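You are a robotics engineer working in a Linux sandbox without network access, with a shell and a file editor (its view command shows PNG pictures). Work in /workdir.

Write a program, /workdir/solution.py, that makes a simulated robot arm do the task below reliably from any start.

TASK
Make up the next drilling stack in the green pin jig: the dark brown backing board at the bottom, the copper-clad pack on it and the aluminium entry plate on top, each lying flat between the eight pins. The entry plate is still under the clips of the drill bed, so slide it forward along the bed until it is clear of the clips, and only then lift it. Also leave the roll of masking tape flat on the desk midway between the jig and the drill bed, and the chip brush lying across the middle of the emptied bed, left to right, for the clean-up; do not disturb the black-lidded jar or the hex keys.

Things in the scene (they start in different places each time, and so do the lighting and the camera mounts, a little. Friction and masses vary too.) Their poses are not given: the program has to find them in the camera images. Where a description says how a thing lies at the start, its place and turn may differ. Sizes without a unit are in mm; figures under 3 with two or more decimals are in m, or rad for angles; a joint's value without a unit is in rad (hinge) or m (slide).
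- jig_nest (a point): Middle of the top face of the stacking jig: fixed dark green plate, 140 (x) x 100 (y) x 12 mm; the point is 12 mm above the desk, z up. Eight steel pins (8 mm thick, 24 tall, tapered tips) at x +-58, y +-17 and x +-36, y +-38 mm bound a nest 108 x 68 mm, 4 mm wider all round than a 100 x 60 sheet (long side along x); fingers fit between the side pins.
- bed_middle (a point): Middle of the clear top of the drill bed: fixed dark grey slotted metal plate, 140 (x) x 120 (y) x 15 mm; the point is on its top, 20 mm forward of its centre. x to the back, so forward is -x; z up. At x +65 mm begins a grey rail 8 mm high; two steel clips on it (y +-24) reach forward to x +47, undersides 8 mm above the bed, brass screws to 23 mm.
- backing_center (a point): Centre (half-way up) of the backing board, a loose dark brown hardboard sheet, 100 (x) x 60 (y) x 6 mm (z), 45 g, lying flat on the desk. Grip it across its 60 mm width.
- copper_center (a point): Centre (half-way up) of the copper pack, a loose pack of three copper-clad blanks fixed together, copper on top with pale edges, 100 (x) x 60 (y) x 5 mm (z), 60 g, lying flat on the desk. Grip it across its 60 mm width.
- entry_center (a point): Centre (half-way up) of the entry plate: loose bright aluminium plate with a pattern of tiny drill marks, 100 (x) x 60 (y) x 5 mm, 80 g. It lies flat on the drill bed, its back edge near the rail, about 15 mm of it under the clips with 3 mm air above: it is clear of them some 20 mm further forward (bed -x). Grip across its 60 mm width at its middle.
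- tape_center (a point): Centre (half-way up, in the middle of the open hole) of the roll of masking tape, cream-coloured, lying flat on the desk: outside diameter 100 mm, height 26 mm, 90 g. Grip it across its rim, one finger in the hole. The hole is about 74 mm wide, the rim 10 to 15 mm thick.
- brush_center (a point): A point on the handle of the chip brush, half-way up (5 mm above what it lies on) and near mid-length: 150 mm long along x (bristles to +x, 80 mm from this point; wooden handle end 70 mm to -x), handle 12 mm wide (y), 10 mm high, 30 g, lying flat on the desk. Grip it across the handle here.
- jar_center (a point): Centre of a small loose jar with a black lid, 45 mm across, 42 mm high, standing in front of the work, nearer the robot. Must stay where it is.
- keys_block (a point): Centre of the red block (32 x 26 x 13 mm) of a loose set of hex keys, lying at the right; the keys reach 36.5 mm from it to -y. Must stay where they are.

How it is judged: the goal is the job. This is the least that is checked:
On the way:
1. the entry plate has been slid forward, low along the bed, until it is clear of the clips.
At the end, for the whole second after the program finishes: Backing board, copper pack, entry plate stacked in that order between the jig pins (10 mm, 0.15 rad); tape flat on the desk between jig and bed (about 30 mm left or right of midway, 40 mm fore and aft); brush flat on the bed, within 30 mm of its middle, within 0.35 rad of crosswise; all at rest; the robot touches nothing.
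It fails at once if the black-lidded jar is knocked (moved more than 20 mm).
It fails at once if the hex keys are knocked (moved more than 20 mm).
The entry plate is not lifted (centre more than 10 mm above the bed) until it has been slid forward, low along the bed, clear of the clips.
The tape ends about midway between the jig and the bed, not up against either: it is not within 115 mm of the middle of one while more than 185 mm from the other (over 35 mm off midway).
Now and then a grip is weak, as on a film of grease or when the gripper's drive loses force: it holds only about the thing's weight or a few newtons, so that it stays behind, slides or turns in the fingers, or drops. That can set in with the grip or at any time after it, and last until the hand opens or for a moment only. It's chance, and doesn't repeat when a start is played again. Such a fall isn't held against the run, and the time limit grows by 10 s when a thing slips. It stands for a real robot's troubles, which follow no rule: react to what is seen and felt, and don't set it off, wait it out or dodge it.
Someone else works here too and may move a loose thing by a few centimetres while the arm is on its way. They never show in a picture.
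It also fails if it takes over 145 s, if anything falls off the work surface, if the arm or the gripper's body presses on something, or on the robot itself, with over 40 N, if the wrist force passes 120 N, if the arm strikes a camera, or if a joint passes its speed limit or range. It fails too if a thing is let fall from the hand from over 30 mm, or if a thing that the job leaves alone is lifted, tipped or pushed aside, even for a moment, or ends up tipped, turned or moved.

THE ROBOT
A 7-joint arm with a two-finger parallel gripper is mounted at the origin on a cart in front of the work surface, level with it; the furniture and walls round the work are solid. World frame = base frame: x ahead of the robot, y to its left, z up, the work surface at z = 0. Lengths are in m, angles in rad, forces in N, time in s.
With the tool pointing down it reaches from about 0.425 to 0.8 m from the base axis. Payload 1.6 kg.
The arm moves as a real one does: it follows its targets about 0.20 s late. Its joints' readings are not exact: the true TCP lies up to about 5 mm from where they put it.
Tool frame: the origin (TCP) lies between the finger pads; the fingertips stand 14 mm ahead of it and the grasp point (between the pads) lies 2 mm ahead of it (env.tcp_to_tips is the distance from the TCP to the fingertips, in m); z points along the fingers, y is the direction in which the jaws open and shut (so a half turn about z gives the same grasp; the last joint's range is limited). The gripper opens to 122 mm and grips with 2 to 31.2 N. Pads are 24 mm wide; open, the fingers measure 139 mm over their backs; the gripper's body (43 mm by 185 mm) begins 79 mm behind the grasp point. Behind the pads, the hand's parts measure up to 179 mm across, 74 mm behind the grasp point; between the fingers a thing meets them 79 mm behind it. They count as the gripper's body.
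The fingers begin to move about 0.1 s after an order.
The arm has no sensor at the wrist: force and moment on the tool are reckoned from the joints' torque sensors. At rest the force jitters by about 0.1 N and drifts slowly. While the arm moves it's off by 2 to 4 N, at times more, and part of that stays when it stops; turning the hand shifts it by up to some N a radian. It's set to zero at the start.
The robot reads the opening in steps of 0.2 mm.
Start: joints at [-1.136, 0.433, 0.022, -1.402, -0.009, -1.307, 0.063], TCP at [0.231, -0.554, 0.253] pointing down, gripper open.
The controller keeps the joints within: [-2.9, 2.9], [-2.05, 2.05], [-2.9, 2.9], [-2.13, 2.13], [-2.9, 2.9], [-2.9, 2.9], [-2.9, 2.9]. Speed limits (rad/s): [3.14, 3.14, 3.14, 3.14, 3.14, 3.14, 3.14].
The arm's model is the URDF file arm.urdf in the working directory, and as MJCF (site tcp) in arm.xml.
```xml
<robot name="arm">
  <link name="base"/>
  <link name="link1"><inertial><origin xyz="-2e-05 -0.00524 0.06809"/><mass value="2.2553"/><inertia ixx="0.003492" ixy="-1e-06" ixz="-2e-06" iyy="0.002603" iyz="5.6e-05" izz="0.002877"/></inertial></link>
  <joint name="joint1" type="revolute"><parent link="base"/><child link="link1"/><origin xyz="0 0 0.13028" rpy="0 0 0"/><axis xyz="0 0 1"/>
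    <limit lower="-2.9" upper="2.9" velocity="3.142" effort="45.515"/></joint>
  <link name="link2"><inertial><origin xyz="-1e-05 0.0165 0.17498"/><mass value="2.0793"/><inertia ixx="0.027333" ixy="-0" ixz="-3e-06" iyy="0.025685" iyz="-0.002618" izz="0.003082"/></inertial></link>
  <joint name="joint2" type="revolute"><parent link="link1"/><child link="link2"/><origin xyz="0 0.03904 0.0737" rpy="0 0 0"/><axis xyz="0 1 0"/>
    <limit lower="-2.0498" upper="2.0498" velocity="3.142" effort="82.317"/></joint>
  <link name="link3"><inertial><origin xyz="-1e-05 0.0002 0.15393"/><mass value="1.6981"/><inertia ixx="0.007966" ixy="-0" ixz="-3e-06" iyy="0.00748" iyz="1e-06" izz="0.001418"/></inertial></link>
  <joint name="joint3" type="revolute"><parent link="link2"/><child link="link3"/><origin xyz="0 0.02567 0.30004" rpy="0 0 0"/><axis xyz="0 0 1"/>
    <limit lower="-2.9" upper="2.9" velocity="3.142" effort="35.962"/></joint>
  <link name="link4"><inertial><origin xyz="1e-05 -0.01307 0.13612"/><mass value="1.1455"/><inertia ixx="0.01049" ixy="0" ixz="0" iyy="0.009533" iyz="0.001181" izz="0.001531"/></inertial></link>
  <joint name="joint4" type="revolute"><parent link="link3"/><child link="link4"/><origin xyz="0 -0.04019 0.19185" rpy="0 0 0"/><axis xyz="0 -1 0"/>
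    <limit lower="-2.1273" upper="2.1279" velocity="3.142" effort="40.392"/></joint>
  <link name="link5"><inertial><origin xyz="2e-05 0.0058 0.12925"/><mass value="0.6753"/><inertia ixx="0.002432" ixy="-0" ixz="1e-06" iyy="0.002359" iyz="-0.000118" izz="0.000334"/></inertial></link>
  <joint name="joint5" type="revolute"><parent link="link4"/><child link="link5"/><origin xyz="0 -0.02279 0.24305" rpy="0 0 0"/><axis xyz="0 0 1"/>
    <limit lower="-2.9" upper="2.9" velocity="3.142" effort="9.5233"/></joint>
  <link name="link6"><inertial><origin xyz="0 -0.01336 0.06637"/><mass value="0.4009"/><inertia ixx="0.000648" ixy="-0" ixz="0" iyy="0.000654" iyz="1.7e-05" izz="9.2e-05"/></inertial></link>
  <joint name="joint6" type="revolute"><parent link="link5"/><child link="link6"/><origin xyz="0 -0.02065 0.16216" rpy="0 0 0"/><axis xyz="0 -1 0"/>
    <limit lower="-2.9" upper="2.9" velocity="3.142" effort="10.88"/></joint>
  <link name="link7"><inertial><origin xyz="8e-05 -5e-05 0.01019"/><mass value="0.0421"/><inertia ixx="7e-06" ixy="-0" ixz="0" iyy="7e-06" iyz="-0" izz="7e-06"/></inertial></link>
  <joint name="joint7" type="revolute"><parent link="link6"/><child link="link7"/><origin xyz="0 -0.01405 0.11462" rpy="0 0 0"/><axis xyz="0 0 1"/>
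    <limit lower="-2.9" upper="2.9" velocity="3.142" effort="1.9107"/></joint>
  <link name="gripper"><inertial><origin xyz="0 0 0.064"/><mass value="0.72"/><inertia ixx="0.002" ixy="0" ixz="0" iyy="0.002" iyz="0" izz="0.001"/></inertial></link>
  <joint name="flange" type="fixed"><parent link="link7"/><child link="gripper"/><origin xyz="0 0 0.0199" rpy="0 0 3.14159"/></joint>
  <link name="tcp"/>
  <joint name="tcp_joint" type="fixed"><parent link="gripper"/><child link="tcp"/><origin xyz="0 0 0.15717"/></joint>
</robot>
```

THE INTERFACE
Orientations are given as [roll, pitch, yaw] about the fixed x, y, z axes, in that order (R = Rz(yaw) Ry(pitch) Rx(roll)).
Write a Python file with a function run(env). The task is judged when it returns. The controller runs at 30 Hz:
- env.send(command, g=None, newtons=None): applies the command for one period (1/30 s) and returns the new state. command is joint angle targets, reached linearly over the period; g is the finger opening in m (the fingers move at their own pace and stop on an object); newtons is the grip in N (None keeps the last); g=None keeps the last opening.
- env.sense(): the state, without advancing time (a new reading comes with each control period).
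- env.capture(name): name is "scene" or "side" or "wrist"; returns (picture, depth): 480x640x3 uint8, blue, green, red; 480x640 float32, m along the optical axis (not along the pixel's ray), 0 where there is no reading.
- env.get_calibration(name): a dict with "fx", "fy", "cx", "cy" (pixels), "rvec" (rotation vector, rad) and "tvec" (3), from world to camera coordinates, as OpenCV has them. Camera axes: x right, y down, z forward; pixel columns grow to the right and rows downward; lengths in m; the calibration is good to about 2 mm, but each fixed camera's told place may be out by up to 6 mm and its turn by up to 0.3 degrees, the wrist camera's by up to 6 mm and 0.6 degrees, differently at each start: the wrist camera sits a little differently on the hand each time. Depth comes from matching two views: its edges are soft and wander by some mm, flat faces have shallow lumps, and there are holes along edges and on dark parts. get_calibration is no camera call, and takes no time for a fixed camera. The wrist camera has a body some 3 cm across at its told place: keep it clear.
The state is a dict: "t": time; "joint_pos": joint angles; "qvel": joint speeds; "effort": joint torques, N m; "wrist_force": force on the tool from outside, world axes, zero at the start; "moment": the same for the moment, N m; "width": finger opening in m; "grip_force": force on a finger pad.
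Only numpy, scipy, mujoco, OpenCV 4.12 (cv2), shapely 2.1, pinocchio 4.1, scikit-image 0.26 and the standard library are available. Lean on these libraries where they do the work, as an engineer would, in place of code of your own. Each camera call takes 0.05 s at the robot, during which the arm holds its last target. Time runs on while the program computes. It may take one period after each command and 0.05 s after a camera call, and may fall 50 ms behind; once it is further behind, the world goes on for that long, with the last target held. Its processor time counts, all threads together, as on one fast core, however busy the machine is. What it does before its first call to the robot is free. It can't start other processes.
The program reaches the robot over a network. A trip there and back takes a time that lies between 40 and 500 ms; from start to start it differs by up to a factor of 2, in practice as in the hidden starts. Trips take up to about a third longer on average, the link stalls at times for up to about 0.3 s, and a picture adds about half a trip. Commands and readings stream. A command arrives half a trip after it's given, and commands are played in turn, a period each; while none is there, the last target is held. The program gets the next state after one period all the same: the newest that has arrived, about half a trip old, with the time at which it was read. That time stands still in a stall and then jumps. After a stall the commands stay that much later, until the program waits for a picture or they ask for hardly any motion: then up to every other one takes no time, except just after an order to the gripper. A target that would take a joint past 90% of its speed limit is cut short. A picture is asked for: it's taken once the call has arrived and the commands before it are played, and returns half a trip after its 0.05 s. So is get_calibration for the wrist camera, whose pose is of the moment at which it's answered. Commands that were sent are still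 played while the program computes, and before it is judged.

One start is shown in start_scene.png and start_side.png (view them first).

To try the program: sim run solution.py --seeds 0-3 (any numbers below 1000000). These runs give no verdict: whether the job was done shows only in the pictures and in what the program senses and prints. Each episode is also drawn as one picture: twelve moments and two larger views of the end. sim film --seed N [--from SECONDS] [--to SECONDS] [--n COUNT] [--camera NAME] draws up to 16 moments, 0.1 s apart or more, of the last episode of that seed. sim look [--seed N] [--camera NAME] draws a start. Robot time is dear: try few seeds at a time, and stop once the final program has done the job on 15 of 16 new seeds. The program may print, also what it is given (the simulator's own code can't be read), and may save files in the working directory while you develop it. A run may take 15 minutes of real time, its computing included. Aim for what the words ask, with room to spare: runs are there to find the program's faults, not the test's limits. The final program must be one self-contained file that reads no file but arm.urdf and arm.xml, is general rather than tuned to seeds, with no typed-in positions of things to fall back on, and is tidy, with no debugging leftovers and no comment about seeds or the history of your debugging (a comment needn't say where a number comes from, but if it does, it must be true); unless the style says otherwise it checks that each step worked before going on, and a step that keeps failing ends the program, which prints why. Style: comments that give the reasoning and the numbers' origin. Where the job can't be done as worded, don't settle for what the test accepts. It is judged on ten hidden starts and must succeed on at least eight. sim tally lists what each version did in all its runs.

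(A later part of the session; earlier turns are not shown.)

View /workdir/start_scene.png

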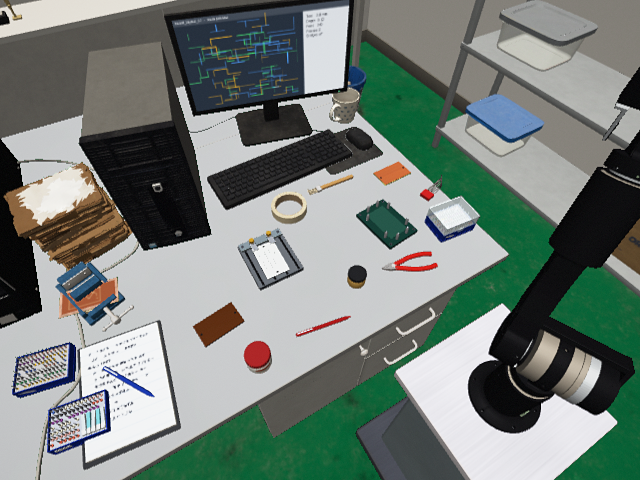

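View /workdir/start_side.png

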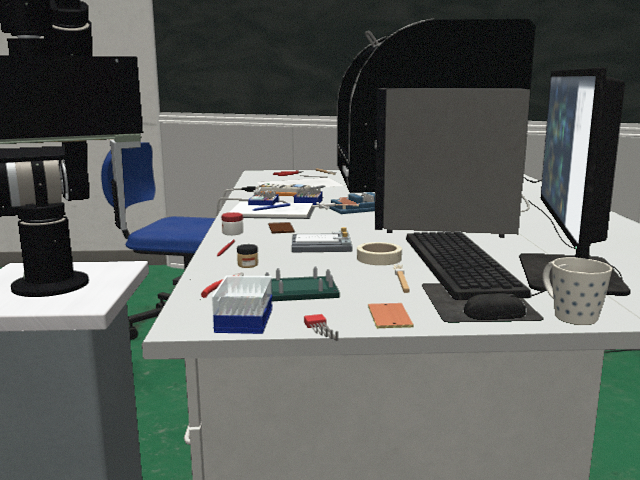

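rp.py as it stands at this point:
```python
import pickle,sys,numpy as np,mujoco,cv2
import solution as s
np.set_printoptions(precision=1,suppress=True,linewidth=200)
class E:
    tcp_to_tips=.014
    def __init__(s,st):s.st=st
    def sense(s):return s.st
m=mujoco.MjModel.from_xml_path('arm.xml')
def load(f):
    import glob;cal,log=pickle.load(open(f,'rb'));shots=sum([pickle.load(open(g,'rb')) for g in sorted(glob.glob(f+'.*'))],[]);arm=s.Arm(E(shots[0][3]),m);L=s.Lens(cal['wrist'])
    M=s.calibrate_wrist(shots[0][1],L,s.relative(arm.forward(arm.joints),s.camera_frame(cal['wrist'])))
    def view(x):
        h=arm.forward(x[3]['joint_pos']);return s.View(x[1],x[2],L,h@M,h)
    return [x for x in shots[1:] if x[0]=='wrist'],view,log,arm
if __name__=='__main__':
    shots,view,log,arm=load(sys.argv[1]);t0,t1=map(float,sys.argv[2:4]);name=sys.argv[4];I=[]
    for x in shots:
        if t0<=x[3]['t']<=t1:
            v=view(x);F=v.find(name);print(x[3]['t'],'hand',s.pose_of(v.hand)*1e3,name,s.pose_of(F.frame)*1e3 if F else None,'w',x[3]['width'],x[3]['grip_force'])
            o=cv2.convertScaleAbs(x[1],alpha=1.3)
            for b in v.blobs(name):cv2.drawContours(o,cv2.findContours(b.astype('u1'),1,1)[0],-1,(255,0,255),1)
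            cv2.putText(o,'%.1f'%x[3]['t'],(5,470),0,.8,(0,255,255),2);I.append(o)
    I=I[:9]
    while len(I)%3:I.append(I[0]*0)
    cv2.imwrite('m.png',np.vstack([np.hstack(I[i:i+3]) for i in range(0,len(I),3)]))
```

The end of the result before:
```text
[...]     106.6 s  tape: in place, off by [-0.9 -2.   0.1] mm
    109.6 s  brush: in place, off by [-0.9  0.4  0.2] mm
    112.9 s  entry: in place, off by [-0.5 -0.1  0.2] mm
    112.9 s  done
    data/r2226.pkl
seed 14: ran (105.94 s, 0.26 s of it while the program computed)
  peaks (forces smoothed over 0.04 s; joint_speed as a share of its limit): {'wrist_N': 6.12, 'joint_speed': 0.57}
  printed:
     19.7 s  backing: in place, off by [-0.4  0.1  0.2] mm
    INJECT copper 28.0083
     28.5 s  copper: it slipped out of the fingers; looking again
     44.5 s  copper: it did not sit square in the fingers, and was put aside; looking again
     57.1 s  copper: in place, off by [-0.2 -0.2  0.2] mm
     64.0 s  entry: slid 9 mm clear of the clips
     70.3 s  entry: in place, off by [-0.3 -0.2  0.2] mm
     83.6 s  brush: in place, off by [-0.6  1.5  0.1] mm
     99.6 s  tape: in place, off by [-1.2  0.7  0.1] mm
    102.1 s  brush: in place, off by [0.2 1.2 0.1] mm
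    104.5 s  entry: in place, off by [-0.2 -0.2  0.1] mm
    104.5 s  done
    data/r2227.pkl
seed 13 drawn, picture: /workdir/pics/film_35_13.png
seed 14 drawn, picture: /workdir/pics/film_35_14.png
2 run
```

View /workdir/pics/film_35_14.png

```bash
cd /workdir; python rp.py data/r2227.pkl 80 105 tape; cat solution.py | sed -n '/^class Job/,$p'
```

View /workdir/m.png

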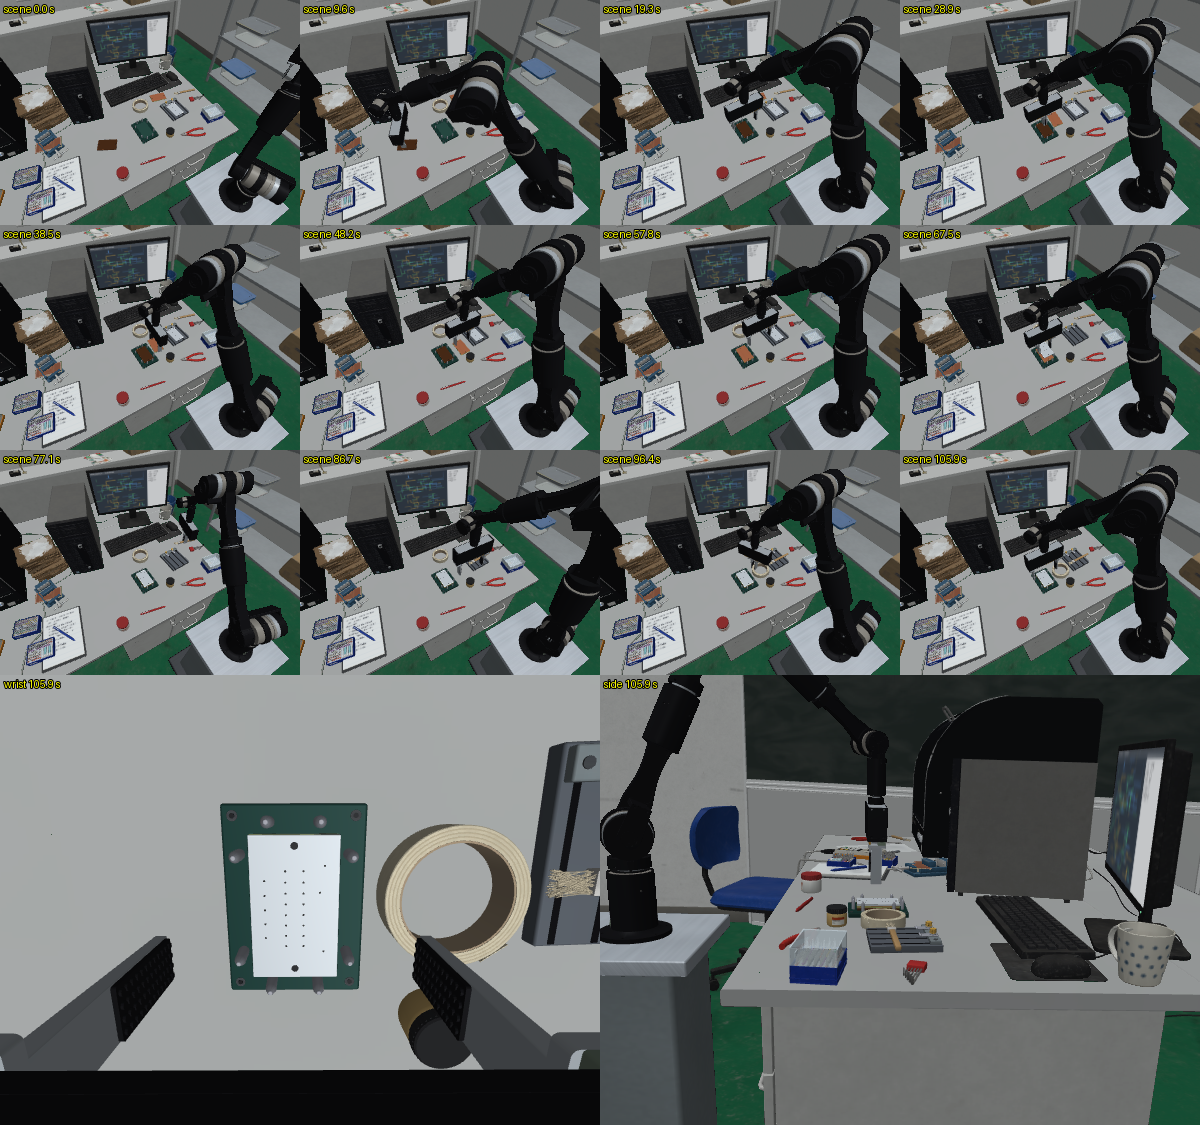

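```text
83.625 hand [ 520.6  -61.4  104.9 1652.7   -2.4   -2.4] tape None w 0.121923 0.0
86.5 hand [411.7  83.  131.3  -1.6   0.9  -2.5] tape None w 0.121923 0.0
88.3333 hand [654.6 142.8  98.7   0.1   2.   -0.3] tape [659.2 134.3  26.   -0.    0.1  -0.9] w 0.121923 0.0
91.625 hand [659.1 178.    5.4   0.3   2.7  -0.8] tape [659.5 134.8  26.1  -0.    0.9  -0. ] w 0.04104 0.0
99.5833 hand [493.1  81.2 106.7   1.    2.3  -2. ] tape [499.9  82.1  26.1   0.   -0.2  -0.1] w 0.121923 0.0
102.0667 hand [  517.7   -45.5   104.9 -1491.1     3.5    -5.1] tape [500.4  82.2  26.2   0.    1.6   1.3] w 0.121923 0.0
104.5167 hand [480.1 192.5  83.2  47.5   1.4  -1.7] tape [500.1  82.8  26.2  -0.   -1.3   0.5] w 0.121923 0.0
class Job:
    def __init__(self, env, model):
        self.env, self.arm = env, Arm(env, model)
        self.home = self.arm.pose
        self.scene_calibration = env.get_calibration("scene")
        self.scene_lens = Lens(self.scene_calibration)
        wrist = env.get_calibration("wrist")
        self.wrist_lens = Lens(wrist)
        told = relative(self.arm.forward(env.sense()["joint_pos"]), camera_frame(wrist))
        self.mount = calibrate_wrist(env.capture("wrist")[0], self.wrist_lens, told)
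        self.room = self.tape_spot = None
        self.where = {}  # each thing's frame as last known
        self.load = None  # what is being carried

    def say(self, text):
        print(f"{self.arm.state['t']:5.1f} s  {text}")

    # ---- Looking ----

    def scene_view(self):
        return View(*self.env.capture("scene"), self.scene_lens, camera_frame(self.scene_calibration))

    def look(self):
        self.arm.settle()
        picture, depth = self.env.capture("wrist")
        self.arm.state = self.env.sense()
        hand = self.arm.forward(self.arm.state["joint_pos"])
        view = View(picture, depth, self.wrist_lens, hand @ self.mount, hand)
        self.arm.desk_z = view.desk_z
        return view

    def survey(self):
        """Find everything roughly, then measure the jig and the bed closely."""
        needed = ("jig", "bed", "backing", "copper", "brush", "tape")
        for _ in range(3):
            view = self.scene_view()
            for name in (*needed, "jar", "keys"):
                found = view.find(name)
                if found:
                    self.where[name] = found.frame
            missing = [name for name in needed if name not in self.where]
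            if not missing:
                break
        else:
            raise Failure(f"the scene camera does not show: {', '.join(missing)}")
        self.room = Room(view, self.home[:2])
        nearer, further = sorted(("jig", "bed"), key=lambda n: np.linalg.norm(self.where[n][:2, 3] - self.home[:2]))
        self.measure_fixture(nearer)
        self.measure_jar()
        self.measure_fixture(further)
        self.where["entry"] = self.where["bed"] @ frame(z=HEIGHT["entry"])
        self.tape_spot = self.midway(TAPE_RADIUS)

    def measure_fixture(self, name):
        for z in (SURVEY_Z, SURVEY_Z + 0.03, SURVEY_Z + 0.06):
            # Stand back a little, or the gripper's body hides the near edge.
            pose = self.choose([frame(*self.where[name][:2, 3], z, yaw_of(self.where[name]))], outward=True)
            self.travel(pose - [0.015, 0, 0, 0, 0, 0])
            found = self.look().find(name)
            if found:
                top = JIG_TOP if name == "jig" else BED_TOP
                self.where[name] = frame(*found.frame[:2, 3], top, yaw_of(found.frame))
                return
        raise Failure(f"the wrist camera does not show the {name}")

    def measure_jar(self):
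        """The tape may have to lie close to the jar, so see just where that stands."""
        if "jar" in self.where:
            xy = self.where["jar"][:2, 3]
            self.travel(np.r_[xy * max(1.0, 0.42 / np.linalg.norm(xy)), SURVEY_Z + 0.02, 0, 0, 0])
            found = self.look().find("jar")
            if found and self.near("jar", found.frame):
                self.where["jar"] = found.frame

    def locate(self, name):
        """Stand over a thing and measure it.  Returns the view and the finding."""
        for attempt in range(5):
            self.hover(name)
            view = self.look()
            found = view.find(name)
            if found is None:
                self.search(name, use_scene=attempt > 1)
                continue
            self.where[name] = found.frame
            # From straight above, no edge is hidden and the side faces don't add to the outline.
            offset = relative(view.hand, found.frame)
            aligned = name == "tape" or abs(wrap(yaw_of(offset), np.pi)) < 0.3
            if np.linalg.norm(offset[:2, 3]) < 0.030 and aligned:
                return view, found
        raise Failure(f"the {name} cannot be seen clearly")

    def hover(self, name):
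        thing = frame(*self.where[name][:3, 3], yaw_of(self.where[name]))
        if name == "tape":
            options = [thing @ frame(yaw=yaw) for yaw in np.arange(6) * np.pi / 6]
        else:
            options = [thing]
        # The long brush and the high tape need more distance to show whole.
        z = max(TRAVEL_Z, thing[2, 3] + (0.055 if name in STACK else 0.080))
        options = [frame(*option[:2, 3], z, yaw_of(option)) for option in options]
        pose = self.choose(options, outward=name in STACK and self.near("jig", thing))
        pose[:2] -= 0.008 * np.array([np.cos(pose[3]), np.sin(pose[3])])
        self.travel(pose)

    def search(self, name, use_scene):
        """Look more widely for a thing that is not where it was thought to be."""
        self.say(f"searching for the {name}")
        self.arm.rise(SEARCH_Z)
        found = None if use_scene else self.look().find(name)
        if found is None:
            self.travel(self.home)  # out of the scene camera's way
            self.arm.settle()
            found = self.scene_view().find(name)
        if found:
            self.where[name] = found.frame

    def near(self, name, thing):
        return np.linalg.norm(self.where[name][:2, 3] - thing[:2, 3]) < 0.05

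    # ---- Moving about ----

    def awkwardness(self, pose, outward=False):
        """Cost of a hand pose: mostly nearness to tall things, then the turn needed to get there."""
        gap = self.room.clearance(pose)[0]
        if gap < 0.010 or not self.arm.reaches(pose):  # 10 mm is the scene camera's error
            return np.inf
        turn = abs(pose[3]) + (0 if outward else abs(pose[3] - self.arm.pose[3]))
        return turn + 200 * max(0.0, 0.035 - gap)

    def choose(self, frames, outward=False):
        """The handiest pose among the frames and their half turns, which grip alike."""
        poses = [pose_of(f @ frame(yaw=yaw)) for f in frames for yaw in (0, np.pi)]
        costs = [self.awkwardness(pose, outward) for pose in poses]
        if np.isinf(min(costs)):
            raise Failure(f"no clear, reachable hand pose at {np.round(poses[0][:3], 3)}")
        return poses[int(np.argmin(costs))]

    def travel(self, goal):
        """Go to a pose over the work, bending the way round tall things and, when carrying,
        round whatever the load should not fall on."""
        self.arm.rise(TRAVEL_Z)
        start, radius = self.arm.pose, LOAD_RADIUS[self.load]
        share = np.linspace(0, 1, 41)[:, None]
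        chord = goal[:2] - start[:2]
        sideways = np.r_[-chord[1], chord[0], 0, 0, 0, 0] / max(np.linalg.norm(chord), 0.05)
        paths = [start + share * (goal - start) + 4 * share * (1 - share) * bulge * sideways
                 for bulge in np.arange(-0.16, 0.161, 0.02)]

        def cost(path):
            gaps, reach = self.room.clearance(path), np.linalg.norm(path[:, :2], axis=1)
            if gaps.min() < 0.008:
                return np.inf
            total = np.linalg.norm(np.diff(path[:, :2], axis=0), axis=1).sum()
            total += 100 * np.maximum(0, 0.035 - gaps).mean() + 100 * np.maximum(0, abs(reach - 0.61) - 0.17).max()
            for name, (size, weight) in KEEP_OFF.items():
                if self.load not in (None, name) and name in self.where:
                    distance = np.linalg.norm(path[:, :2] - self.where[name][:2, 3], axis=1)
                    total += weight * np.maximum(0, radius + size - distance).mean()
            return total

        path = min(paths, key=cost)
        if np.isinf(cost(path)):
            raise Failure("there is no clear way for the hand")
        lowest = self.room.highest_under(path, radius + 0.010) + 0.012
        self.arm.rise(lowest)
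        path[:, 2] = np.linspace(self.arm.pose[2], max(goal[2], lowest), len(path))
        self.arm.follow(path)

    # ---- Where things belong ----

    def footprints(self):
        """Outlines of what stands round the spot between jig and bed."""
        shapes = {"jig": rectangle(self.where["jig"], *JIG_SIZE),
                  "bed": rectangle(self.where["bed"] @ frame(x=-BED_MIDDLE), *BED_SIZE)}
        if "jar" in self.where:
            shapes["jar"] = shapely.Point(self.where["jar"][:2, 3]).buffer(JAR_RADIUS)
        return shapes

    def midway(self, radius):
        """The spot nearest midway between jig and bed that leaves room round a thing of this radius.
        The search keeps well inside the task's 40 mm fore and aft and 30 mm sideways."""
        jig, bed = self.where["jig"][:2, 3], self.where["bed"][:2, 3]
        across = (bed - jig) / np.linalg.norm(bed - jig)
        fore, side = (a.ravel() for a in np.meshgrid(np.linspace(-0.032, 0.032, 33), np.linspace(-0.016, 0.016, 17)))
        spots = (jig + bed) / 2 + np.outer(side, across) + np.outer(fore, [across[1], -across[0]])
        points = shapely.points(spots)
        cost = (fore / 0.040) ** 2 + (side / 0.030) ** 2
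        for name, shape in self.footprints().items():
            lack = np.maximum(0, 0.012 + radius - shapely.distance(points, shape))
            cost += (lack / (0.001 if name == "jar" else 0.003)) ** 2
        # The brush overhangs the bed.  It can give way too, so the two share what is lacking.
        brush = rectangle(self.where["bed"] @ frame(yaw=np.pi / 2), BRUSH_LENGTH, BRISTLE_WIDTH)
        cost += (np.maximum(0, 0.010 + radius - shapely.distance(points, brush)) / 0.030) ** 2
        return spots[np.argmin(cost)]

    def gap_to_tape(self, brush):
        return rectangle(brush, BRUSH_LENGTH, BRISTLE_WIDTH).distance(shapely.Point(self.tape_spot)) - TAPE_RADIUS

    def goal(self, name):
        if name in STACK:
            return self.where["jig"] @ frame(z=sum(HEIGHT[n] for n in STACK[:STACK.index(name) + 1]))
        if name == "tape":
            return frame(*self.tape_spot, HEIGHT[name])
        # The brush lies as near the bed's middle as leaves 10 mm between it and the tape.
        options = [self.where["bed"] @ frame(y=y, z=HEIGHT[name], yaw=np.pi / 2)
                   for y in sorted(np.linspace(-0.018, 0.018, 19), key=abs)]
        return max(options, key=lambda brush: min(0.010, self.gap_to_tape(brush)))

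    def in_place(self, name, found):
        error = relative(self.goal(name), found.frame)
        shift, turn = np.linalg.norm(error[:2, 3]), abs(wrap(yaw_of(error), np.pi))
        if abs(error[2, 3]) > 0.0025 or tilt_of(error) > 0.06:  # half a sheet's thickness; not flat
            return False
        if name in STACK:  # the pins leave a sheet 4 mm each way and 0.1 rad
            return shift < 0.007 and turn < 0.12
        if name == "brush":  # half of the 0.35 rad that the task allows
            return shift < 0.007 and turn < 0.17 and self.gap_to_tape(found.frame) > 0.003
        return shift < 0.007

    # ---- Picking ----

    @staticmethod
    def grip_options(name):
        """Ways to grip a thing: (hand frame on the thing, width between the pads, cost).

        The costly ones are for a thing that has fallen against something: far off its balance
        point or, for a sheet, by its ends.  A sheet so held is put aside and gripped anew.
        """
        if name == "tape":  # 21 of its 26 mm between the pads
            return [(frame(yaw=yaw) @ frame(y=RIM_RADIUS, z=-0.021), RIM_WIDTH, 0)
                    for yaw in np.arange(12) * np.pi / 6]
        if name == "brush":
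            return [(frame(x=BRUSH_GRIP + x, z=0.0015 - HEIGHT[name]), HANDLE_WIDTH, 300 * abs(x))
                    for x in (0, 0.006, 0.012, -0.006, -0.012, -0.025, -0.040, -0.055)]
        z = TIP_GAP - HEIGHT[name]
        return ([(frame(x=x, z=z), SHEET_WIDTH, 300 * abs(x)) for x in (0, -0.006, 0.006, -0.012, 0.012)]
                + [(frame(x=x, z=z), SHEET_WIDTH, 14) for x in (-0.024, 0.024, -0.036, 0.036)]
                + [(frame(y=y, z=z, yaw=np.pi / 2), SHEET_LENGTH, 12) for y in (0, -0.015, 0.015)])

    def plan_grasp(self, name, view, found):
        """The hand pose, opening and expected width of the best grip that leaves the fingers room."""
        thing = found.frame
        if tilt_of(thing) < 0.06:
            thing = frame(*thing[:3, 3], yaw_of(thing))
        elif tilt_of(thing) > 0.9:
            raise Failure(f"the {name} stands too steeply to be gripped")
        points = view.surroundings()
        points = points[np.linalg.norm(points[:, :2] - thing[:2, 3], axis=1) < 0.11]
        best, least = None, np.inf
        for option, width, cost in self.grip_options(name):
            if cost >= least:
                continue
            grasp = thing @ option
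            local = transform(np.linalg.inv(grasp), points)
            # What stands above the fingertips beside the thing, its own smeared edge aside.
            x, y = np.abs(local[(local[:, 2] > 0.001) & (np.abs(local[:, 1]) > width / 2 + 0.003), :2]).T
            openings = np.minimum(FULL_OPEN, width + np.array([0.026, 0.018, 0.012, 0.007]))
            rooms = []
            for opening in openings:
                gaps = np.hypot(np.maximum(0, x - PAD_HALF_WIDTH), np.maximum(0, y - opening / 2 - FINGER_THICKNESS))
                nearest = np.sort(np.r_[gaps, np.ones(4)])[3]  # three stray points are allowed
                rooms.append(min(nearest - 1e-5 * np.sum(gaps == 0), (opening - width) / 2))
            # 8 mm of room is ample; under 2 mm the finger may well land on something.
            cost += 1000 * max(0, 0.008 - max(rooms)) + 10000 * max(0, 0.002 - max(rooms))
            for yaw in (0, np.pi):
                pose = pose_of(grasp @ frame(yaw=yaw))
                total = cost + self.awkwardness(pose)
                if total < least:
                    best, least = (pose, openings[int(np.argmax(rooms))], width), total
        if best is None:
            raise Failure(f"the {name} lies where the hand cannot grip it")
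        return best

    def grasp(self, name, view, found):
        """Close on a thing.  Returns its frame in the hand."""
        arm = self.arm
        pose, arm.opening, expected = self.plan_grasp(name, view, found)
        above = frame(*pose) @ frame(z=max(TRAVEL_Z - pose[2], 0.035))
        if abs(pose[3] - arm.pose[3]) > 0.35:
            self.travel(upright(pose_of(above), arm.pose[2]))
        arm.move(pose_of(above))
        arm.settle()
        if not arm.move_gently(pose):
            raise Retry("the fingers met something on the way down")
        if not self.look().still_shows(found):
            raise Retry("it has been moved")
        width = arm.set_jaws(0.0)
        if abs(width - expected) > (0.006 if name == "tape" else 0.003):  # the rim is 10 to 15 mm thick
            raise Retry(f"the jaws closed to {width * 1000:.0f} mm")
        if arm.state["grip_force"] < GRIP_FORCE / 2:
            raise Retry(f"the grip is only {arm.state['grip_force']:.0f} N")
        arm.held_width = width
        return relative(frame(*pose), found.frame)

    def clip_overlap(self, plate):
        """How far the plate's hindmost corner is behind the clips' tips; None if it is not there."""
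        local = relative(self.where["bed"], plate)
        if abs(local[1, 3]) > 0.06 or abs(local[0, 3]) > 0.09 or local[2, 3] > HEIGHT["entry"] + 0.004:
            return None
        return local[0, 3] + abs(local[0, 0]) * SHEET_LENGTH / 2 + abs(local[0, 1]) * SHEET_WIDTH / 2 - CLIP_TIPS

    def slide_clear(self, found):
        """Draw the gripped entry plate forward on the bed, and see it clear before any lift."""
        overlap = self.clip_overlap(found.frame)
        if overlap is None or overlap < -CLIP_MARGIN / 2:
            return
        # Dragged hard, the plate tips the soft wrist and jams on the bed, so its weight is taken
        # off by 1 mm of the 3 mm of air under the clips.
        pose = self.arm.pose + [0, 0, 0.001, 0, 0, 0]
        self.arm.move(pose)
        self.arm.wait(0.2)
        pose[:2] -= (overlap + CLIP_MARGIN) * self.where["bed"][:2, 0]
        self.arm.move_gently(pose)
        found = self.look().find("entry")
        overlap = self.clip_overlap(found.frame) if found else None
        if overlap is None or overlap > -CLIP_MARGIN / 2:
            raise Retry("it was not seen to come clear of the clips")
        self.say(f"entry: slid {-overlap * 1000:.0f} mm clear of the clips")

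    # ---- Placing ----

    def sheet_in_hand(self, name, held):
        """See how a sheet sits in the fingers; one that sits badly is put aside for a new grip."""
        view = self.look()
        found = view.find(name)
        seen = relative(view.hand, found.frame) if found else None
        if found and np.linalg.norm(seen[:3, 3]) < 0.05 and seen[2, 3] > -0.02:
            held = seen
            # Gripped more than 16 mm off centre, a finger would come within 4 mm of a side pin.
            if (abs(held[0, 3]) < 0.016 and abs(wrap(yaw_of(held), np.pi)) < 0.2
                    and tilt_of(held) < 0.08 and 0 < held[2, 3] < 0.012):
                return held
        self.put_aside(name, held)
        raise Retry("it did not sit square in the fingers, and was put aside")

    def put_aside(self, name, held):
        """Lay a sheet on the free desk between jig and bed."""
        self.arm.rise(TRAVEL_Z + 0.025)  # one end may be hanging down
        # Fingertips down to the desk, which presses a tipped sheet flat.
        held = frame(*held[:2, 3], HEIGHT[name] - TIP_GAP, yaw_of(held))
        spot = self.midway(LOAD_RADIUS[name])
        self.set_down(name, held, frame(*spot, HEIGHT[name], yaw_of(self.where["jig"])))

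    def release(self, name, goal):
        """Open only a little: the fingers may be between pins or beside the jar."""
        self.arm.set_jaws(self.arm.state["width"] + RELEASE_GAP)
        self.load, self.where[name] = None, goal
        self.arm.rise(TRAVEL_Z)
        self.arm.opening = FULL_OPEN

    def stack(self, name, held):
        """Lower a sheet between the pins, aimed by where it is seen to sit in the hand."""
        arm, goal = self.arm, self.goal(name)
        held = self.sheet_in_hand(name, held)
        self.travel(upright(self.choose([goal], outward=True), TRAVEL_Z))
        for _ in range(2):
            held = self.sheet_in_hand(name, held)
            yaw = arm.pose[3] + wrap(yaw_of(goal) - yaw_of(held) - arm.pose[3], np.pi)
            xy = goal[:2, 3] - frame(yaw=yaw)[:2, :2] @ held[:2, 3]
            z = max(goal[2, 3] - held[2, 3], goal[2, 3] - HEIGHT[name] + 0.0005)
            arm.move(np.r_[xy, arm.pose[2], yaw, 0, 0])
            arm.settle()
            if arm.move_gently(np.r_[xy, z, yaw, 0, 0]):
                self.release(name, goal)
                return
            self.say(f"{name}: stopped short of its seat")
            arm.rise(TRAVEL_Z)
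        self.put_aside(name, held)
        raise Retry("it would not go down between the pins")

    def set_down(self, name, held, goal):
        """Lay a thing on a flat place, turned so that the fingers have room.  The look afterwards
        shows whether it shifted on the way."""
        held = frame(*held[:3, 3], yaw_of(held))
        turns = np.arange(12) * np.pi / 6 if name == "tape" else (0, np.pi)
        poses = [pose_of(goal @ frame(yaw=yaw) @ np.linalg.inv(held)) for yaw in turns]
        in_the_way = shapely.union_all(list(self.footprints().values()))
        if name == "tape":
            in_the_way |= rectangle(self.where["brush"], BRUSH_LENGTH, BRISTLE_WIDTH)
        span = self.arm.state["width"] + RELEASE_GAP + 2 * FINGER_THICKNESS

        def cost(pose):
            room = rectangle(frame(*pose), 2 * PAD_HALF_WIDTH, span).distance(in_the_way)
            return self.awkwardness(pose) + 300 * max(0.0, 0.020 - room)

        pose = min(poses, key=cost)
        self.travel(upright(pose, max(TRAVEL_Z, self.arm.pose[2])))
        self.arm.settle()
        self.arm.move_gently(pose)  # if it stops early, the thing is already resting on something
        self.release(name, goal)

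    # ---- The loop ----

    def recover(self, name):
        """Empty the hand and lift it clear after a step has gone wrong."""
        arm = self.arm
        arm.held_width = None
        if self.load:  # it fell somewhere under the hand, perhaps onto something as high as the jar
            self.where[name] = frame(*arm.measured[:2], 0.045, arm.measured[3])
            self.load = None
            arm.wait(0.6)
            if arm.state["width"] > 0.003:  # still caught by an edge: let it down, don't drop it
                arm.move_gently(upright(arm.pose, 0.010))
        if arm.opening == 0:
            arm.set_jaws(min(FULL_OPEN, arm.state["width"] + 0.014))
        arm.rise(TRAVEL_Z)
        arm.set_jaws(FULL_OPEN)

    def put_in_place(self, name):
        for attempt in range(ATTEMPTS + 1):
            view, found = self.locate(name)
            if self.in_place(name, found):
                error = relative(self.goal(name), found.frame)[:3, 3] * 1000
                self.say(f"{name}: in place, off by {np.round(error, 1)} mm")
                return
            if attempt == ATTEMPTS:
                raise Failure(f"the {name} is not in place after {ATTEMPTS} tries")
            try:
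                held = self.grasp(name, view, found)
                if name == "entry":
                    self.slide_clear(found)
                self.load = name
                self.arm.rise(max(TRAVEL_Z, self.arm.pose[2] + 0.03))
                if name in STACK:
                    self.stack(name, held)
                else:
                    self.set_down(name, held, self.goal(name))
            except Retry as reason:
                self.say(f"{name}: {reason}; looking again")
                self.recover(name)

    def run(self):
        self.survey()
        # The tape comes last: until then its spot is free for putting a sheet down.
        for name in (*STACK, "brush"):
            self.put_in_place(name)
        self.measure_jar()
        self.tape_spot = self.midway(TAPE_RADIUS)
        self.put_in_place("tape")
        # A later drop, or someone else, may have moved what was done.  Mending one takes about 15 s.
        for name in ("brush", "entry"):
            if self.arm.state["t"] < 125:
                self.put_in_place(name)
        self.say("done")


def run(env):
    model = mujoco.MjModel.from_xml_path("arm.xml")
    try:
        Job(env, model).run()
    except Failure as reason:
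        print(f"Stopped: {reason}")
```

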